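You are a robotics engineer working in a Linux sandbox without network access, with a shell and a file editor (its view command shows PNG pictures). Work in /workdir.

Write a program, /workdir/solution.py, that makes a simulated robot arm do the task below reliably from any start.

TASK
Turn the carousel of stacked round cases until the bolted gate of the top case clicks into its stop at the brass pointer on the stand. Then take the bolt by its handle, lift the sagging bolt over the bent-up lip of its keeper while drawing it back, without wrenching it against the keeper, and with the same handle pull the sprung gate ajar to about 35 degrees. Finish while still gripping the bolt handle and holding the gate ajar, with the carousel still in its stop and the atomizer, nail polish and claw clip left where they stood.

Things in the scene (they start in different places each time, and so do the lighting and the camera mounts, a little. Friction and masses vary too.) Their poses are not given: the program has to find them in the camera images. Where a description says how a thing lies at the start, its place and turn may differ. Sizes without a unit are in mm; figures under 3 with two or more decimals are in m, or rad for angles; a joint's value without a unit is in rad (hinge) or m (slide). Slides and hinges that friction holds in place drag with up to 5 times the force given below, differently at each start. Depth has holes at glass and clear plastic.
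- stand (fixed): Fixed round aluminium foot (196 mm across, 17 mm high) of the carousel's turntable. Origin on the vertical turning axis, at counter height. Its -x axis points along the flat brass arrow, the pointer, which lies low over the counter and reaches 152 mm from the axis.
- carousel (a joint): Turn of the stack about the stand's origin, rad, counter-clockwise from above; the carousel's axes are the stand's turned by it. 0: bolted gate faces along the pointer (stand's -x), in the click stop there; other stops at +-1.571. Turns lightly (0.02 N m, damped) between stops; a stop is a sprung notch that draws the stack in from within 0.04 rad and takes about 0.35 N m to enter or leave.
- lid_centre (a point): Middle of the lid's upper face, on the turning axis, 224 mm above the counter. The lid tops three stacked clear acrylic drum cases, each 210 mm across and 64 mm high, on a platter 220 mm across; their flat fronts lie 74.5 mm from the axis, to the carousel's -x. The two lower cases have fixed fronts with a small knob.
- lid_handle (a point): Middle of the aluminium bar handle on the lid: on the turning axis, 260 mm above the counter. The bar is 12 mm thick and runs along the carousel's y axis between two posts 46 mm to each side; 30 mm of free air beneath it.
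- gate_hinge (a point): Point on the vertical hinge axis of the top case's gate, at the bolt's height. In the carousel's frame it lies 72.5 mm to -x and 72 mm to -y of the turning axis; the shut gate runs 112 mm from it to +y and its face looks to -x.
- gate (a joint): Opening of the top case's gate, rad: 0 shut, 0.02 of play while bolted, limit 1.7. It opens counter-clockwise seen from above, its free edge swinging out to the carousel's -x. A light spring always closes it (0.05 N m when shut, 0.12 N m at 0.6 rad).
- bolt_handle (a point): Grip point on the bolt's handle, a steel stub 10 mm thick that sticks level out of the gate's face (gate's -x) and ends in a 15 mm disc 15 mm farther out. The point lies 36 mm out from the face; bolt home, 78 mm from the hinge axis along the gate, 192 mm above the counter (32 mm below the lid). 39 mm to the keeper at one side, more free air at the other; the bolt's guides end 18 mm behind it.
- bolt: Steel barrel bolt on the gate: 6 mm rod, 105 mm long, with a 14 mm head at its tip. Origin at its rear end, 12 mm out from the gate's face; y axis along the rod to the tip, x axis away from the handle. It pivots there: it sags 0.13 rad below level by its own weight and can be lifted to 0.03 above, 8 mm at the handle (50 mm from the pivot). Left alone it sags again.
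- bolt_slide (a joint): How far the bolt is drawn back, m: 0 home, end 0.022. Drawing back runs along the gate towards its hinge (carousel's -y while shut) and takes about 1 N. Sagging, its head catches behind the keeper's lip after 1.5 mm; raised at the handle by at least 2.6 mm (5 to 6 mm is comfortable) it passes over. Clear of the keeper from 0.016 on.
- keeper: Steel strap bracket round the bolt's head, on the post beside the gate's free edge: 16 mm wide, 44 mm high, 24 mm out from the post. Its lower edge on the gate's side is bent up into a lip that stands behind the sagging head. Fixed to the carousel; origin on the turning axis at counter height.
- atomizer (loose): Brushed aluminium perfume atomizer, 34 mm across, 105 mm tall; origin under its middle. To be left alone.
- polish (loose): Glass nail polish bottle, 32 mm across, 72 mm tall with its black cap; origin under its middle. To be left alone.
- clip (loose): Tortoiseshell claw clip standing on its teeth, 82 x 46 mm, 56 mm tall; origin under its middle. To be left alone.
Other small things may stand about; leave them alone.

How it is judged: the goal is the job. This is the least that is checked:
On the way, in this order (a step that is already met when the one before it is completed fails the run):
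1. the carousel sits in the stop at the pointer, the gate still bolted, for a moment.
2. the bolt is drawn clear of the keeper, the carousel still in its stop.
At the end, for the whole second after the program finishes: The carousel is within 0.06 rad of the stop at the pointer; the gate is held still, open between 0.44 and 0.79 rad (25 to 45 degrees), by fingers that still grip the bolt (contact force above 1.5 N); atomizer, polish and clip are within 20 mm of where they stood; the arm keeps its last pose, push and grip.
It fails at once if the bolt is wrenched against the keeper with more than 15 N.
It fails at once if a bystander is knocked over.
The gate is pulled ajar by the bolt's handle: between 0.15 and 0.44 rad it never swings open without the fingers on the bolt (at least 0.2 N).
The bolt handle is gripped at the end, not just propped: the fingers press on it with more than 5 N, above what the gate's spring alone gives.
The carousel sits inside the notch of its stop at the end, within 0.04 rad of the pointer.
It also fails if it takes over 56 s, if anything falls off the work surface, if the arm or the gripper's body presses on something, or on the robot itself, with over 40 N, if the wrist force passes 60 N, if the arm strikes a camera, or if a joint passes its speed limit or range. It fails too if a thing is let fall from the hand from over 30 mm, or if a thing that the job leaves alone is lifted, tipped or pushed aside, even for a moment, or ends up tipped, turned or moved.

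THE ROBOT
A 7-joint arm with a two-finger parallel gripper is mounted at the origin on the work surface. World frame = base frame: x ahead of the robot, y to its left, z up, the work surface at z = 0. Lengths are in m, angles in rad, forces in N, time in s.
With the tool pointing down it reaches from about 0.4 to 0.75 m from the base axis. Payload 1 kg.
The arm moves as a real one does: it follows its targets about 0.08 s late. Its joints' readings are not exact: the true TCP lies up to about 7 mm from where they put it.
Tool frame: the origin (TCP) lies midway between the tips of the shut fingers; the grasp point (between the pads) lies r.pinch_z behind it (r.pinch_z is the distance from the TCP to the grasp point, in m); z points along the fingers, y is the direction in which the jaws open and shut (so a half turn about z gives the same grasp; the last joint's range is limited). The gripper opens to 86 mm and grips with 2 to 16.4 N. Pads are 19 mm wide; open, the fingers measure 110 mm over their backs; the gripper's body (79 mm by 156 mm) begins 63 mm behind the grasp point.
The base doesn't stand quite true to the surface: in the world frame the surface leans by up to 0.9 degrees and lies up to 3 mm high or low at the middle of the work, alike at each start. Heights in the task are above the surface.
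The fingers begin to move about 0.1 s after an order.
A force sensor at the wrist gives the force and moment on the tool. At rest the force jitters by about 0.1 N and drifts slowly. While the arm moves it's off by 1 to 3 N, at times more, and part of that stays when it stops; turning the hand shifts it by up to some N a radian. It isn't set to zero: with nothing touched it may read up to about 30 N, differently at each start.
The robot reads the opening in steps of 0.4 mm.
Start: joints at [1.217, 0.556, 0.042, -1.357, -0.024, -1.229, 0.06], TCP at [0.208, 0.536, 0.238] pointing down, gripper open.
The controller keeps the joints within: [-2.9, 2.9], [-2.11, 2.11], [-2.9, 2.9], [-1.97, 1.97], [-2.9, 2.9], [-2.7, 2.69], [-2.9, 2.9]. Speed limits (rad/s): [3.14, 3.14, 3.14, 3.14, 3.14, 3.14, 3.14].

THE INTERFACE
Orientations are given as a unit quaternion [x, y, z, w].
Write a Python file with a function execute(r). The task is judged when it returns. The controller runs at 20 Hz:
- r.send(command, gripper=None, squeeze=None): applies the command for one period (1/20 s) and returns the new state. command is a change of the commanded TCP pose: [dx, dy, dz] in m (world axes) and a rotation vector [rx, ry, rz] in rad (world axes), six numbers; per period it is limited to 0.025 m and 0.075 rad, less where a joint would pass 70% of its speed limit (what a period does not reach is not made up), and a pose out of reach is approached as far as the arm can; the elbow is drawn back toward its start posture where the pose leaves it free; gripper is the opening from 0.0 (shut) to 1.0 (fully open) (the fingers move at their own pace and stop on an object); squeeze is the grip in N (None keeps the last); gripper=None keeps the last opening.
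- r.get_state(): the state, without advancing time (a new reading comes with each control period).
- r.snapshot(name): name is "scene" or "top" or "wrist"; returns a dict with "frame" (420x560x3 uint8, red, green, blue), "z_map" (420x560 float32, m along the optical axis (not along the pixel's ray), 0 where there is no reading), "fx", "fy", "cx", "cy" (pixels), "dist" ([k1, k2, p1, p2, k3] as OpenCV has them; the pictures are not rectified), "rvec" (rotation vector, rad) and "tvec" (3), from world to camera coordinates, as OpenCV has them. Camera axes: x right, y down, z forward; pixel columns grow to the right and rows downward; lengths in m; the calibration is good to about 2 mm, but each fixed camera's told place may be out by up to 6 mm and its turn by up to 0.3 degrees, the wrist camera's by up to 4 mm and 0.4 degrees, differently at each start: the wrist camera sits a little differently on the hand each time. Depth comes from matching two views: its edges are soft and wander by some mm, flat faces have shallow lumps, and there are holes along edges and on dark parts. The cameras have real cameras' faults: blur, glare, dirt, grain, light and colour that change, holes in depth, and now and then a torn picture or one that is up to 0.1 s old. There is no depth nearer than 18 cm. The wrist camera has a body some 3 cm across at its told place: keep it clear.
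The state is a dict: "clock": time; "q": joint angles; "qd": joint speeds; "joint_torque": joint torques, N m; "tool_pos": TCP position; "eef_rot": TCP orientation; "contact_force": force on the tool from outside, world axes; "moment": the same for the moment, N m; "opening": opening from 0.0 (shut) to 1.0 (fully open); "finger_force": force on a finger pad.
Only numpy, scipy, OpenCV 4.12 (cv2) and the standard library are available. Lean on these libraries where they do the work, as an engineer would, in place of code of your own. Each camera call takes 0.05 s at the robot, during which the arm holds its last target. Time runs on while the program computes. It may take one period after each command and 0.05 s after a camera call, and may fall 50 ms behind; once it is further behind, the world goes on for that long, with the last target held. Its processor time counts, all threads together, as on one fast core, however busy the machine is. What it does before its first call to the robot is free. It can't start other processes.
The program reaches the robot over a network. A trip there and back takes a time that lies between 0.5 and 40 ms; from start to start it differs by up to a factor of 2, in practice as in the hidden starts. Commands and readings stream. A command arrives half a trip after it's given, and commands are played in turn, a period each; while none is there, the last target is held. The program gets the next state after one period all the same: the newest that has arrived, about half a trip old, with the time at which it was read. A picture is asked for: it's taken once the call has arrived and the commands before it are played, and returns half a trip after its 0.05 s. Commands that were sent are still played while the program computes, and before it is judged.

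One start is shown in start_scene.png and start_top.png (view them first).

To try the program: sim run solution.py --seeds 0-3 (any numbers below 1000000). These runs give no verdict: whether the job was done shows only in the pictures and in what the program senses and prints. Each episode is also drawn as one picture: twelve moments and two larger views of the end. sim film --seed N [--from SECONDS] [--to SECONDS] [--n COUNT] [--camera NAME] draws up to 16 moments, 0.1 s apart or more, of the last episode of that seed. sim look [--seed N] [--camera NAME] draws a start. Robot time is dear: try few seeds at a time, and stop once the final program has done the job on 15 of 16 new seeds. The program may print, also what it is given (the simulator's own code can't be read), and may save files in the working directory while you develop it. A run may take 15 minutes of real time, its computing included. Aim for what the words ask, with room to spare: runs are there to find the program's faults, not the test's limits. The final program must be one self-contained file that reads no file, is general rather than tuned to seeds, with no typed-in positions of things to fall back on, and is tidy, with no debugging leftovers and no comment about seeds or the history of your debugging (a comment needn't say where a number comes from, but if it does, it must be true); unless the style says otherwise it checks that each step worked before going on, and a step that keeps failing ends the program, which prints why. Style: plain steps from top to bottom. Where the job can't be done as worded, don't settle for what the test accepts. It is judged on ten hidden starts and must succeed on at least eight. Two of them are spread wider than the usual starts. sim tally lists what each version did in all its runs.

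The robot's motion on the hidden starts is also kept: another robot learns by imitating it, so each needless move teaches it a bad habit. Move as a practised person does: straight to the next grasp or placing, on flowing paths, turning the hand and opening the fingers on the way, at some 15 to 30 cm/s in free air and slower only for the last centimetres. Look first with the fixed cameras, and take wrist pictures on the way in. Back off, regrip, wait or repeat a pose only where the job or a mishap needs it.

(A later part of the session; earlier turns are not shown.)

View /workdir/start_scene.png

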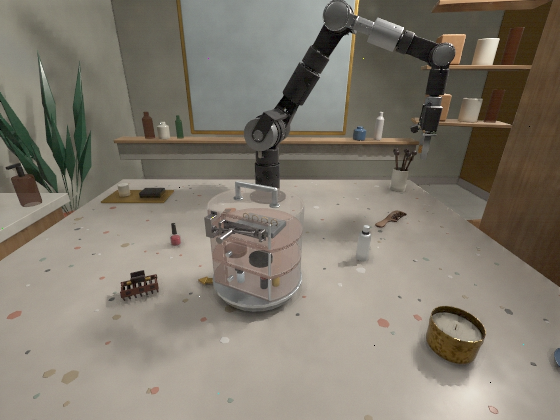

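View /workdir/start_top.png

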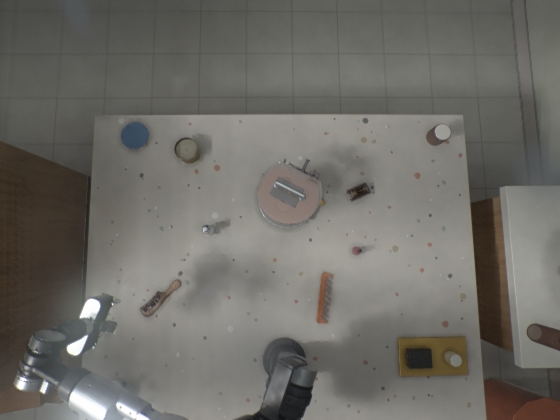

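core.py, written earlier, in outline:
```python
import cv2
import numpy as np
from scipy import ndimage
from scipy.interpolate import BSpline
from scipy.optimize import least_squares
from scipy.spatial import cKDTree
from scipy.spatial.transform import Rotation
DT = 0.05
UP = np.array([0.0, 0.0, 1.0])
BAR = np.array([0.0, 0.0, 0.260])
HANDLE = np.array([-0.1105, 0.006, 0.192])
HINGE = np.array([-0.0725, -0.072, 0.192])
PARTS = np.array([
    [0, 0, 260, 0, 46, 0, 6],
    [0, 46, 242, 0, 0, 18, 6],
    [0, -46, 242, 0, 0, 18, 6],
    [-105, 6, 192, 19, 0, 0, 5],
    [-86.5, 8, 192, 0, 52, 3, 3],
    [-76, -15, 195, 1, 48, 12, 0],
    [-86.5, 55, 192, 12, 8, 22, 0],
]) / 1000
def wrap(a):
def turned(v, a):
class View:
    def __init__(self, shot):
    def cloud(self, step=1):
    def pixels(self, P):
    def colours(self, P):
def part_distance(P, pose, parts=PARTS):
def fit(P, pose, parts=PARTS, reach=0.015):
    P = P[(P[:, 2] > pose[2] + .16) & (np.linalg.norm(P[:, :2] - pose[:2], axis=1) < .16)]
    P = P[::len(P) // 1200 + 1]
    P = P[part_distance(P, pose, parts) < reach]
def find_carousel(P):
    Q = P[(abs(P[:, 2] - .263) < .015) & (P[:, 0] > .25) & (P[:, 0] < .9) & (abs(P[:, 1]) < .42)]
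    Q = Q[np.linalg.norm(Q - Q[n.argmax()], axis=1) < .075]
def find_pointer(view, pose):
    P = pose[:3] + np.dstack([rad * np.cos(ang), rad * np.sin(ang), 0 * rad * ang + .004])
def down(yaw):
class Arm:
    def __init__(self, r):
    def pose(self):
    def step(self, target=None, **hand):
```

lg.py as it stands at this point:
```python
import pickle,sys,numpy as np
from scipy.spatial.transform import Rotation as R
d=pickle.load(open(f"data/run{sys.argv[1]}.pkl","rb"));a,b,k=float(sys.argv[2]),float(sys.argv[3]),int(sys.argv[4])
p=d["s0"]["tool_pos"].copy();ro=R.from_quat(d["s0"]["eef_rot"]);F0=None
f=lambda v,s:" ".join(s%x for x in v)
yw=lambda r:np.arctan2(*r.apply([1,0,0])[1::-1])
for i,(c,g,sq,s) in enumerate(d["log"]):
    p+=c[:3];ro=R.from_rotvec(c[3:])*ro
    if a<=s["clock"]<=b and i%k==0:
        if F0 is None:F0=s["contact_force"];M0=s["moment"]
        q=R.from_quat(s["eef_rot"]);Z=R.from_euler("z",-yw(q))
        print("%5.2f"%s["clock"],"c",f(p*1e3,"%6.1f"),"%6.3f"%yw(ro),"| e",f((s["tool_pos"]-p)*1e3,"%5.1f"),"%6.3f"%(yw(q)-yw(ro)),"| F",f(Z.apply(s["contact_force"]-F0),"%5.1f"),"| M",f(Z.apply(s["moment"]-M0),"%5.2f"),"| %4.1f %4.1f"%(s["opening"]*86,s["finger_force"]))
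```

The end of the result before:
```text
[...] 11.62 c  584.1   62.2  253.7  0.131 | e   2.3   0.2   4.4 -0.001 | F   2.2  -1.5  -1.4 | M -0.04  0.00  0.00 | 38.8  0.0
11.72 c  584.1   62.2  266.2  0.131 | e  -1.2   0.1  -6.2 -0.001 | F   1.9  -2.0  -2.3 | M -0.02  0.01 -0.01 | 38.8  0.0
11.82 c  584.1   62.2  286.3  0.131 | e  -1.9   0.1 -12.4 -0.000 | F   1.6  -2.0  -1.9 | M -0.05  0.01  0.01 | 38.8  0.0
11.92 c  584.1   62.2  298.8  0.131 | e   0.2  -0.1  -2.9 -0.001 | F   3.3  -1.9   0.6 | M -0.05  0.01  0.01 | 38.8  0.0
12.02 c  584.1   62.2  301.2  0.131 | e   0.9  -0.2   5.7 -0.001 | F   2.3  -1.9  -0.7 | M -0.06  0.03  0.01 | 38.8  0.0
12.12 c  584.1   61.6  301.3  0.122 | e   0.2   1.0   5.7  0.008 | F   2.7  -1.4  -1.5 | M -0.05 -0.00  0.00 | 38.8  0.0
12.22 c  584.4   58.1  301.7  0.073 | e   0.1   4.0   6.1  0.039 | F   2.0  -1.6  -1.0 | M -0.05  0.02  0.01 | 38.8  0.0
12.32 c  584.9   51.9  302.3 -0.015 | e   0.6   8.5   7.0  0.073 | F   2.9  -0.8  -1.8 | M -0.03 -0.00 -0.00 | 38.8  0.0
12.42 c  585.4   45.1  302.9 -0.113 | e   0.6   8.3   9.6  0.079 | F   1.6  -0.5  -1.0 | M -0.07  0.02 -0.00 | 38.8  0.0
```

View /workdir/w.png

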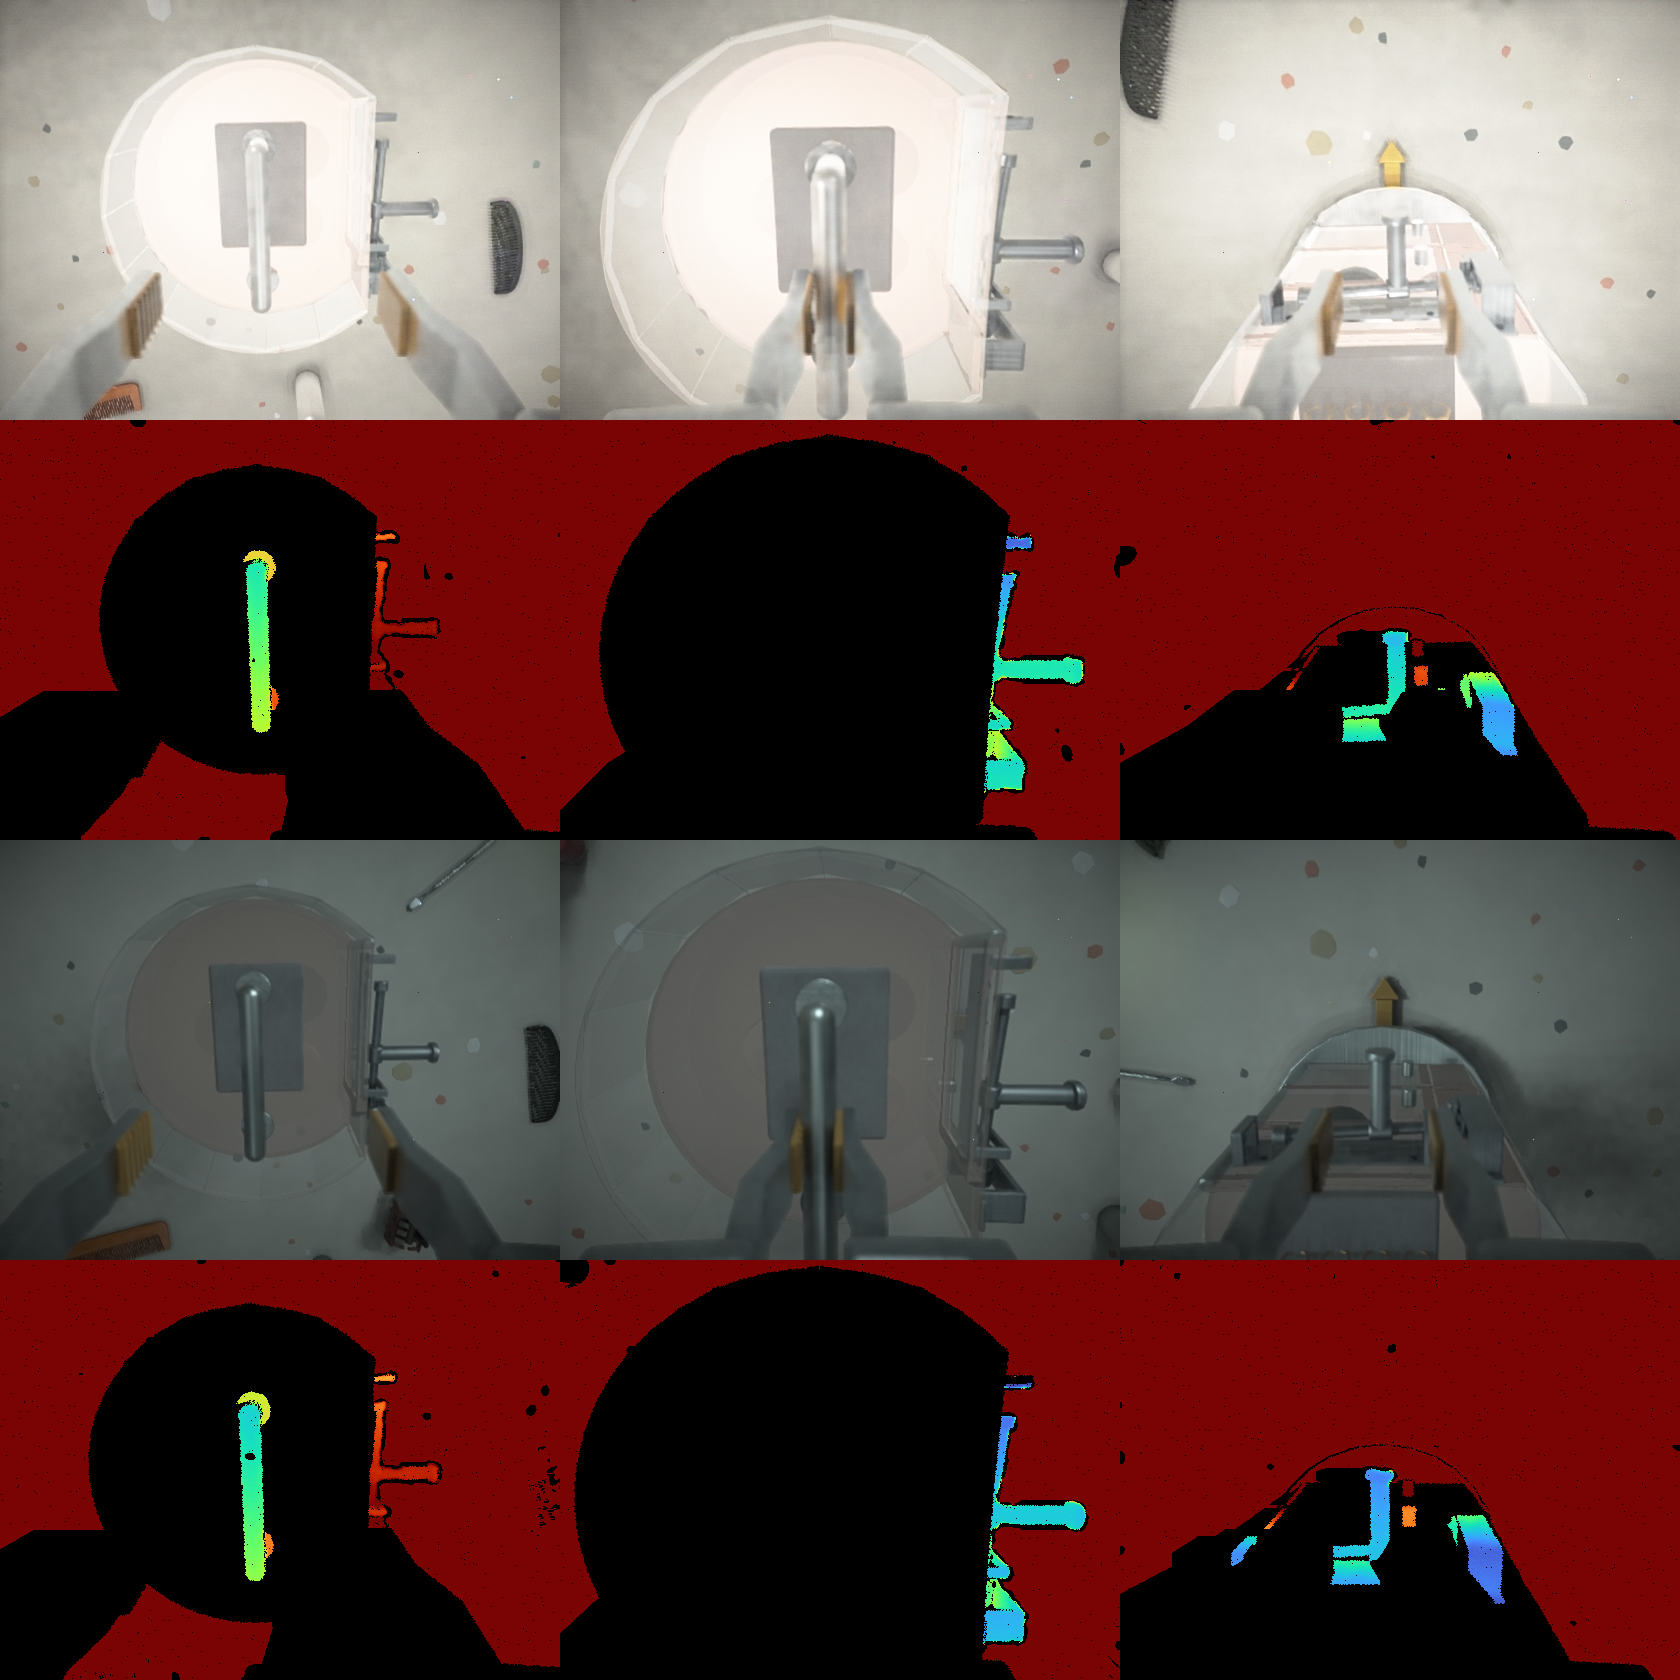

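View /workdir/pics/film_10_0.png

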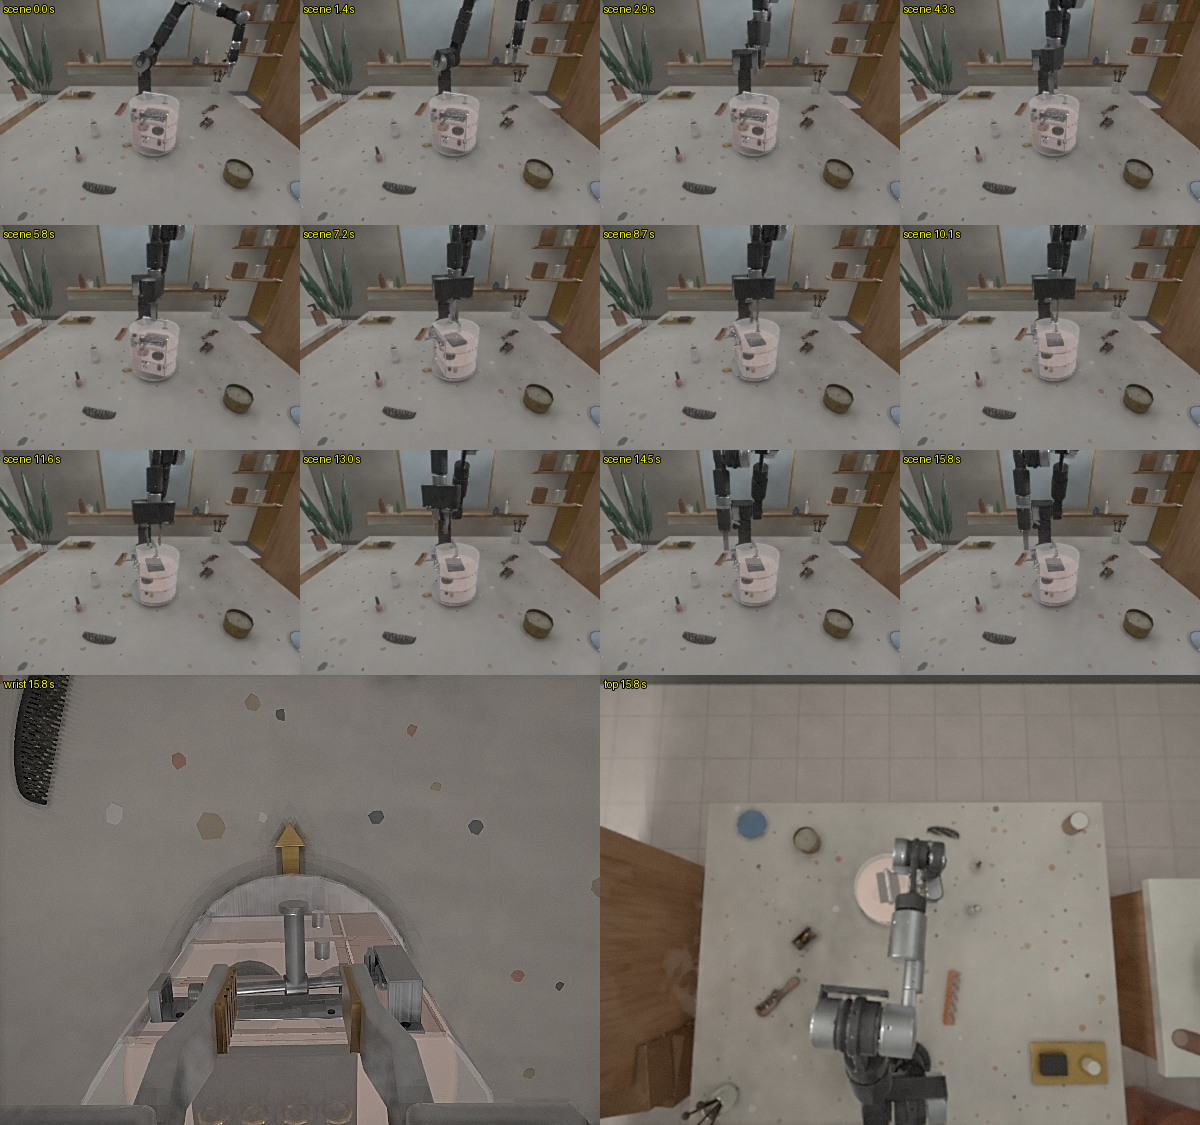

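```bash
cd /workdir; cat > t2.py <<'E'
from core import *
import pickle,time
np.set_printoptions(precision=4,suppress=True,linewidth=160)
rows=[]
for i in range(2):
    d=pickle.load(open(f"data/run{i}.pkl","rb"));ims=[]
    W=[s for s in d["shots"] if s[0]=="wrist"]
    g=W[2][2]; c=g["tool_pos"]-BAR+.0115*UP
    for j,(n,k,st,sh) in enumerate(W[:4]):
        v=View(sh);Rt=Rotation.from_quat(st["eef_rot"]).as_matrix();eye=-v.R.T@v.tvec
        print(i,j,"tcp",st["tool_pos"],"eye",Rt.T@(eye-st["tool_pos"]),Rotation.from_matrix(Rt.T@v.R.T).as_rotvec(),"toolz",Rt[:,2])
        if j==0: continue
        yaw=np.arctan2(Rt[1,0],Rt[0,0])+(np.pi/2 if j<3 else np.pi)
        P=v.cloud();p=np.r_[c,yaw];print("   fit",fit(P,p)[0],fit(P,p,PARTS[:3])[0] if j==1 else "", yaw)
        L=turned(P-p[:3],-p[3])*1000;L=L[(L[:,2]>160)]
        im=np.zeros((800,1120,3),np.uint8)
        X=lambda x:int((x+135)*4);Y=lambda y:int(400-y*4.);Z=lambda z:int(640+(z-160)*4)
        for t in range(-130,20,10):cv2.line(im,(X(t),0),(X(t),800),(50,50,50));cv2.putText(im,str(t),(X(t)-14,12),0,.35,(255,255,255))
        for t in range(160,280,10):cv2.line(im,(Z(t),0),(Z(t),800),(50,50,50));cv2.putText(im,str(t),(Z(t)-12,12),0,.35,(255,255,255))
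        for t in range(-90,100,10):cv2.line(im,(0,Y(t)),(1120,Y(t)),(50,50,50));cv2.putText(im,str(t),(600,Y(t)),0,.4,(255,255,255))
        col=[0,(0,0,255),(0,255,0),(255,160,0)][j]
        for x,y,z in L: cv2.circle(im,(X(x),Y(y)),0,col);cv2.circle(im,(Z(z),Y(y)),0,col)
        ims.append(im)
    rows.append(np.max(ims,0))
cv2.imwrite("t.png",np.vstack(rows))
E
python3 t2.py; python3 lg.py 1 4.4 11.4 3
```

View /workdir/t.png

```text
0 0 tcp [0.2069 0.5359 0.2322] eye [ 0.0719  0.0044 -0.1455] [-0.214  -0.2137  1.5594] toolz [-0.0063 -0.009  -0.9999]
0 1 tcp [0.5882 0.0619 0.3379] eye [ 0.0722  0.0038 -0.1451] [-0.2139 -0.2146  1.5591] toolz [ 0.0076  0.0087 -0.9999]
   fit [0.5801 0.064  0.0023 2.8005] [0.5804 0.0646 0.0023 2.8089] 2.78732052523596
0 2 tcp [0.5819 0.0651 0.2556] eye [ 0.072   0.0043 -0.145 ] [-0.2142 -0.2146  1.5597] toolz [-0.0062 -0.0001 -1.    ]
   fit [0.5936 0.0615 0.0031 1.5854]  1.7009864951010938
0 3 tcp [ 0.5949 -0.0472  0.2508] eye [ 0.0718  0.0044 -0.1456] [-0.2138 -0.2155  1.5592] toolz [-0.0017 -0.0095 -1.    ]
   fit [0.5834 0.0663 0.0036 1.7047]  1.7016996730493699
1 0 tcp [0.2069 0.5359 0.2322] eye [ 0.0719  0.0044 -0.1455] [-0.214  -0.2137  1.5594] toolz [-0.0063 -0.009  -0.9999]
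1 1 tcp [0.5521 0.063  0.3286] eye [ 0.0721  0.0039 -0.1451] [-0.2138 -0.2143  1.559 ] toolz [ 0.0091  0.0094 -0.9999]
   fit [0.5411 0.0658 0.0006 2.7716] [0.5412 0.0663 0.0006 2.7765] 2.7566284028011534
1 2 tcp [0.5443 0.0648 0.2454] eye [ 0.0719  0.0043 -0.1449] [-0.2143 -0.2146  1.5595] toolz [ 0.0156  0.0029 -0.9999]
   fit [0.5372 0.0601 0.0094 2.0885]  2.0172175952203717
1 3 tcp [ 0.5853 -0.0365  0.239 ] eye [ 0.0716  0.0043 -0.1456] [-0.2137 -0.2154  1.559 ] toolz [ 0.0003 -0.0101 -0.9999]
   fit [0.5512 0.0687 0.0022 1.9923]  2.027464312640431
 4.47 c  539.7   64.4  240.2  1.195 | e   1.1   1.0   6.5  0.001 | F   0.0   0.0   0.0 | M  0.00  0.00  0.00 | 43.1  0.0
 4.62 c  539.7   64.4  240.2  1.195 | e   1.7   2.4   6.4  0.005 | F  -0.0  -0.2   0.6 | M  0.01 -0.01 -0.01 | 43.1  0.0
 4.77 c  539.7   64.4  240.2  1.195 | e   1.4   2.7   5.7  0.005 | F   0.4   0.1   0.5 | M  0.02 -0.02 -0.02 | 43.1  0.0
 4.92 c  539.7   64.4  240.2  1.195 | e   1.4   1.4   5.3  0.002 | F   0.0  -0.2   0.5 | M  0.02 -0.01 -0.01 | 33.0  0.0
 5.07 c  539.7   64.4  240.2  1.195 | e   5.0  -0.1   5.2  0.001 | F   1.7  -4.1  -0.5 | M -0.65 -0.36  0.04 | 11.8 16.4
 5.22 c  539.7   64.4  240.2  1.195 | e   5.0  -0.1   5.2  0.001 | F   0.9  -5.1  -2.1 | M -0.92 -0.13  0.03 | 11.8 16.4
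 5.37 c  539.7   64.4  240.2  1.195 | e   5.0  -0.1   5.1  0.001 | F   1.1  -5.4  -2.0 | M -0.94 -0.15  0.03 | 11.8 16.4
 5.52 c  539.7   64.4  240.2  1.195 | e   5.0  -0.1   5.2  0.001 | F   0.9  -5.6  -2.1 | M -0.94 -0.16  0.04 | 11.8 16.4
 5.67 c  539.7   64.4  240.2  1.195 | e   5.0  -0.2   5.2  0.001 | F   1.0  -5.3  -2.2 | M -0.95 -0.18  0.04 | 11.8 16.4
 5.82 c  539.7   64.4  240.2  1.189 | e   5.0  -0.1   5.2  0.007 | F   1.2  -5.5  -2.5 | M -0.97 -0.18  0.04 | 11.8 16.4
 5.97 c  539.7   64.4  240.2  1.125 | e   5.0  -0.1   5.2  0.042 | F   0.8  -4.8  -2.7 | M -0.97 -0.19  0.13 | 11.8 16.5
 6.12 c  539.7   64.4  240.2  1.022 | e   4.9  -0.1   5.2  0.058 | F   3.5  -7.3  -6.8 | M -1.32 -0.58  0.15 | 11.8 16.5
 6.27 c  539.7   64.4  240.2  0.918 | e   4.9  -0.0   5.2  0.058 | F   4.9  -8.8  -9.4 | M -1.60 -0.91  0.11 | 11.8 16.5
 6.42 c  539.7   64.4  240.2  0.815 | e   4.8   0.0   5.2  0.058 | F   5.7  -8.0  -9.3 | M -1.47 -1.04  0.11 | 11.8 16.5
 6.57 c  539.7   64.4  240.2  0.711 | e   4.7   0.1   5.2  0.058 | F   5.9  -6.6  -9.2 | M -1.30 -1.14  0.12 | 11.8 16.5
 6.72 c  539.7   64.4  240.2  0.627 | e   4.6   0.2   5.2  0.043 | F   5.0  -6.4  -8.6 | M -1.15 -1.21  0.10 | 11.8 16.4
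 6.87 c  539.7   64.4  240.2  0.607 | e   4.6   0.2   5.2  0.010 | F   6.4  -5.4  -8.9 | M -1.05 -1.26  0.02 | 11.8 16.4
 7.02 c  539.7   64.4  240.2  0.603 | e   4.6   0.2   5.2  0.005 | F   6.3  -5.4  -8.5 | M -1.03 -1.28  0.04 | 11.8 16.4
 7.17 c  539.7   64.4  240.2  0.589 | e   4.6   0.2   5.2  0.010 | F   5.1  -5.3  -7.6 | M -1.04 -1.12  0.05 | 11.8 16.4
 7.32 c  539.7   64.4  240.2  0.571 | e   4.6   0.2   5.2  0.011 | F   4.2  -5.0  -6.2 | M -0.93 -1.01  0.05 | 11.8 16.4
 7.47 c  539.7   64.4  240.2  0.554 | e   4.5   0.2   5.1  0.013 | F   3.8  -4.5  -5.0 | M -0.84 -0.93  0.12 | 11.8 16.5
 7.62 c  539.7   64.4  240.2  0.536 | e   4.6   0.2   5.2  0.017 | F   3.0  -3.6  -4.6 | M -0.77 -0.84  0.25 | 11.8 16.7
 7.77 c  539.7   64.4  240.2  0.518 | e   4.6   0.2   5.2  0.020 | F   2.6  -3.7  -3.2 | M -0.71 -0.74  0.36 | 11.8 17.1
 7.92 c  539.7   64.4  240.2  0.501 | e   4.6   0.2   5.1  0.021 | F   1.8  -3.3  -2.7 | M -0.65 -0.66  0.41 | 12.2 17.5
 8.07 c  539.7   64.4  240.2  0.483 | e   4.6   0.3   5.2  0.022 | F   1.8  -2.6  -1.9 | M -0.58 -0.63  0.46 | 12.2 17.9
 8.22 c  539.7   64.4  240.2  0.465 | e   4.7   0.3   5.2  0.019 | F   2.5  -3.2  -4.0 | M -0.66 -0.70  0.45 | 12.6 18.4
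 8.37 c  539.7   64.4  240.2  0.448 | e   4.8   0.4   5.2  0.019 | F   2.5  -3.6  -3.5 | M -0.71 -0.84  0.48 | 12.6 18.6
 8.52 c  539.7   64.4  240.2  0.430 | e   4.7   0.4   5.2  0.010 | F   2.6  -3.1  -3.7 | M -0.64 -0.88  0.17 | 11.8 16.4
 8.67 c  539.7   64.4  240.2  0.412 | e   4.6   0.4   5.2  0.008 | F   2.8  -2.9  -3.9 | M -0.62 -0.89  0.10 | 11.8 16.3
 8.82 c  539.7   64.4  240.2  0.395 | e   4.6   0.4   5.2  0.011 | F   2.8  -3.3  -3.7 | M -0.60 -0.91  0.20 | 11.8 16.6
 8.97 c  539.7   64.4  240.2  0.380 | e   4.6   0.4   5.2  0.011 | F   3.0  -3.2  -3.9 | M -0.59 -0.92  0.29 | 12.2 16.9
 9.12 c  539.7   64.4  240.2  0.377 | e   4.6   0.4   5.2  0.007 | F   3.1  -3.3  -4.0 | M -0.61 -0.94  0.33 | 12.2 17.2
 9.27 c  539.7   64.4  240.2  0.380 | e   4.6   0.4   5.2  0.003 | F   3.5  -3.2  -4.1 | M -0.61 -0.95  0.32 | 12.2 17.2
 9.42 c  539.7   64.4  240.2  0.394 | e   4.6   0.4   5.2 -0.006 | F   3.5  -3.2  -4.3 | M -0.64 -1.01  0.31 | 12.2 17.0
 9.57 c  539.7   64.4  240.2  0.411 | e   4.6   0.4   5.2 -0.009 | F   3.9  -3.5  -4.3 | M -0.64 -1.05  0.22 | 11.8 16.6
 9.72 c  539.7   64.4  240.2  0.428 | e   4.6   0.4   5.2 -0.012 | F   4.2  -3.6  -4.4 | M -0.65 -1.09  0.13 | 11.8 16.4
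 9.87 c  539.7   64.4  240.2  0.445 | e   4.6   0.4   5.2 -0.015 | F   4.1  -3.6  -4.5 | M -0.65 -1.07 -0.01 | 11.8 16.3
10.02 c  539.7   64.4  240.2  0.456 | e   4.6   0.4   5.2 -0.015 | F   4.2  -3.2  -4.8 | M -0.65 -1.07 -0.14 | 11.8 16.3
10.17 c  539.7   64.4  240.2  0.457 | e   4.6   0.4   5.2 -0.012 | F   4.1  -3.4  -4.3 | M -0.65 -1.08 -0.16 | 11.8 16.3
10.32 c  539.7   64.4  240.2  0.457 | e   4.5   0.4   5.2 -0.011 | F   4.2  -3.7  -4.6 | M -0.66 -1.07 -0.16 | 11.8 16.4
10.53 c  539.7   64.4  240.2  0.457 | e   4.5   0.4   5.2 -0.010 | F   4.3  -3.7  -4.8 | M -0.65 -1.08 -0.18 | 11.8 16.4
10.68 c  539.7   64.4  240.2  0.457 | e   0.6   1.3   5.6 -0.005 | F  -1.9   0.2   0.9 | M  0.03 -0.04 -0.04 | 30.1  0.0
10.83 c  539.7   64.4  240.2  0.457 | e   0.5   0.5   6.4 -0.003 | F  -2.3   0.5   0.4 | M  0.03  0.03 -0.03 | 38.4  0.0
10.98 c  539.7   64.4  240.7  0.457 | e   1.0   0.7   6.3 -0.002 | F  -2.0   0.3   0.5 | M  0.02  0.02 -0.03 | 38.8  0.0
11.13 c  539.7   64.4  255.2  0.457 | e  -1.2   0.3  -6.2 -0.000 | F  -2.0   0.6  -0.7 | M  0.01  0.01 -0.03 | 38.8  0.0
11.28 c  539.7   64.4  283.1  0.457 | e  -1.2   0.1  -8.8  0.002 | F  -1.7   1.1   1.1 | M  0.04  0.02 -0.04 | 38.8  0.0
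```

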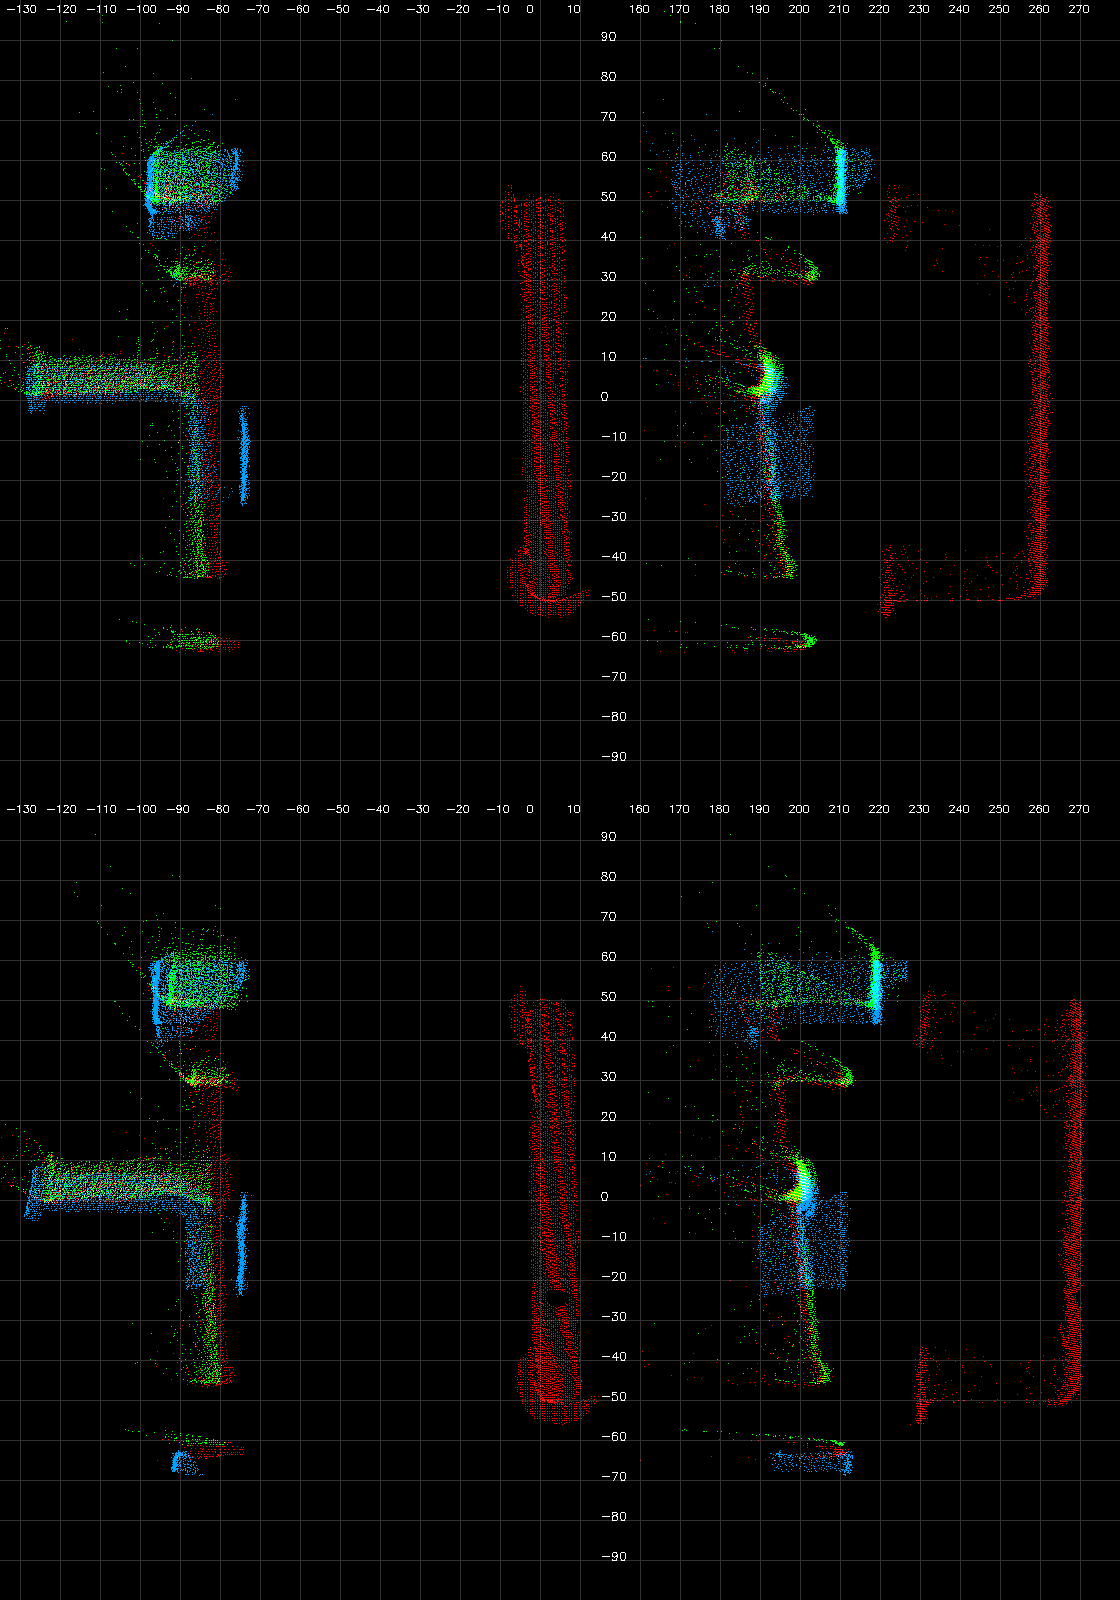

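```bash
cd /workdir; cat > t3.py <<'E'
from core import *
import pickle
rows=[]
for i in range(8):
    w=pickle.load(open(f"data/start{i}.pkl","rb"))["wrist"][0]
    im=w["frame"][230:,:,::-1].copy();h=(w["z_map"][230:]==0)
    m=im.copy();m[h]=m[h]*.5+np.array([0,0,120])
    rows.append(np.hstack([im,m]))
cv2.imwrite("t.png",cv2.resize(np.vstack(rows),None,fx=1.25,fy=1.25))
E
python3 t3.py
```

View /workdir/t.png

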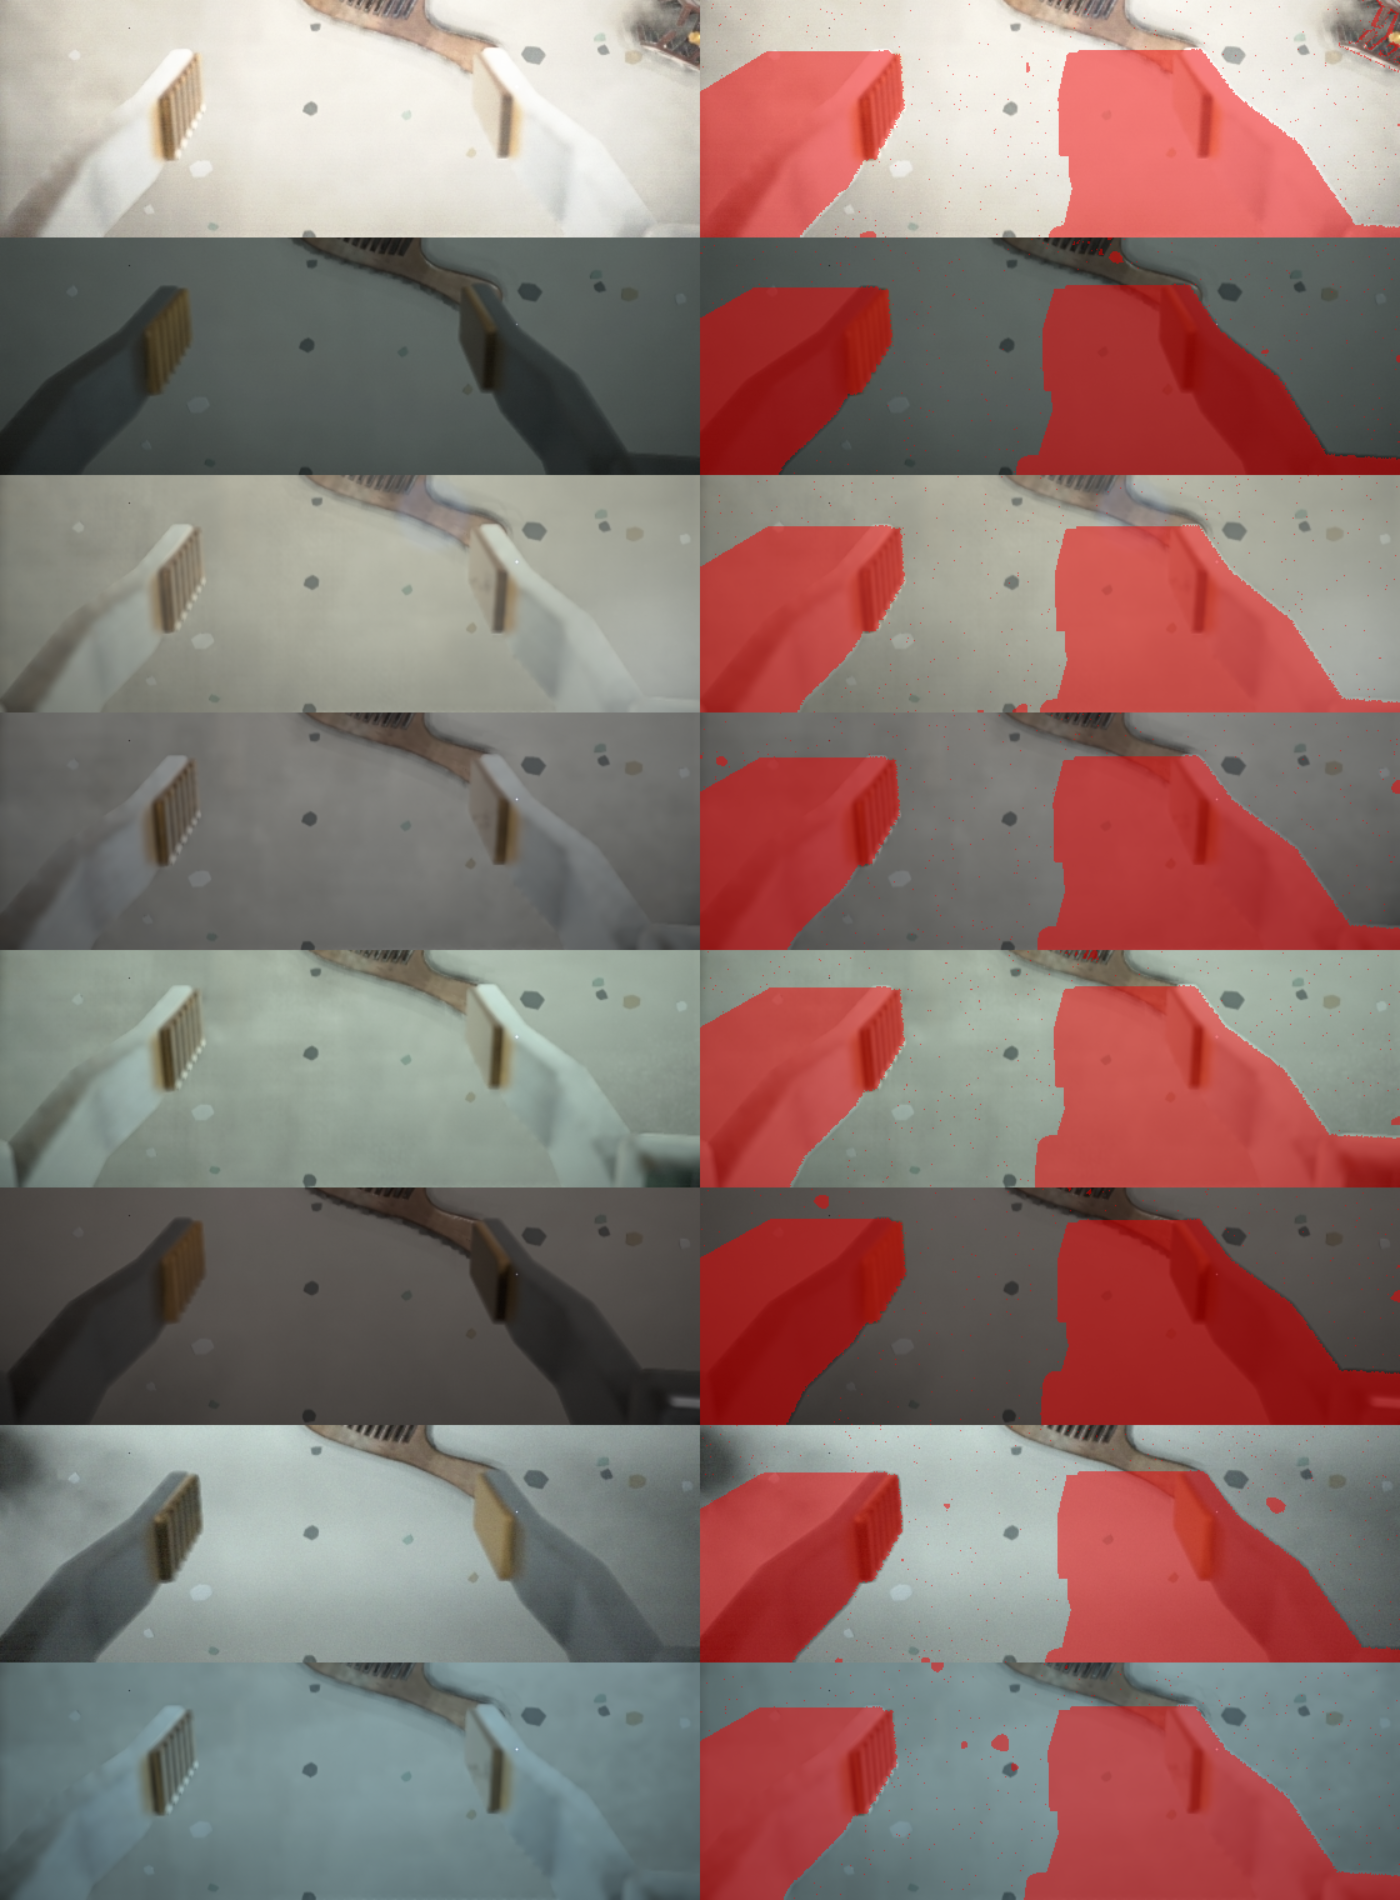

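```bash
cd /workdir; cat > t4.py <<'E'
from core import *
import pickle,glob
np.set_printoptions(precision=2,suppress=True,linewidth=160)
M=[]
W=[pickle.load(open(f"data/start{i}.pkl","rb"))["wrist"][0] for i in range(8)]
st=pickle.load(open(f"data/start0.pkl","rb"))["state"]
for f in sorted(glob.glob("data/run*.pkl")):
    if int(f[8:-4])>7: W.append([s for s in pickle.load(open(f,"rb"))["shots"] if s[0]=="wrist"][0][3])
for w in W:
    h=w["z_map"]==0;m=[]
    for u,v in ((160,284),(411,284)):
        tip=int(v-np.median(h[v-45:v,u-65:u-35].sum(0)))
        m.append((u-35.5+h[tip+8:tip+29,u-35:u+35].sum(1).mean(),tip+18))
    M.append(m);print(np.ravel(m))
m=np.mean(M,0);v=View(W[0]);Rt=Rotation.from_quat(st["eef_rot"]).as_matrix();eye=Rt.T@(-v.R.T@v.tvec-st["tool_pos"])
ray=np.c_[cv2.undistortPoints(m[:,None],v.K,v.dist)[:,0],[1,1]]@v.R@Rt
t=(-.043-eye[1])/ray[0,1];print(m,eye*1e3,t,(eye+t*ray)*1e3)
E
python3 t4.py
```

```text
[161.07 289.   415.21 288.  ]
[151.45 288.   403.64 286.  ]
[161.5  289.   411.98 289.  ]
[157.64 284.   413.26 283.  ]
[161.07 278.   409.69 277.  ]
[162.21 273.   414.17 274.  ]
[159.55 286.   417.12 285.  ]
[155.02 284.   409.07 283.  ]
[[158.69 283.88]
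 [411.77 283.12]] [  71.93    4.33 -145.28] 0.15688801438311 [[  2.21 -43.    -1.86]
 [  2.63  55.84  -1.75]]
```

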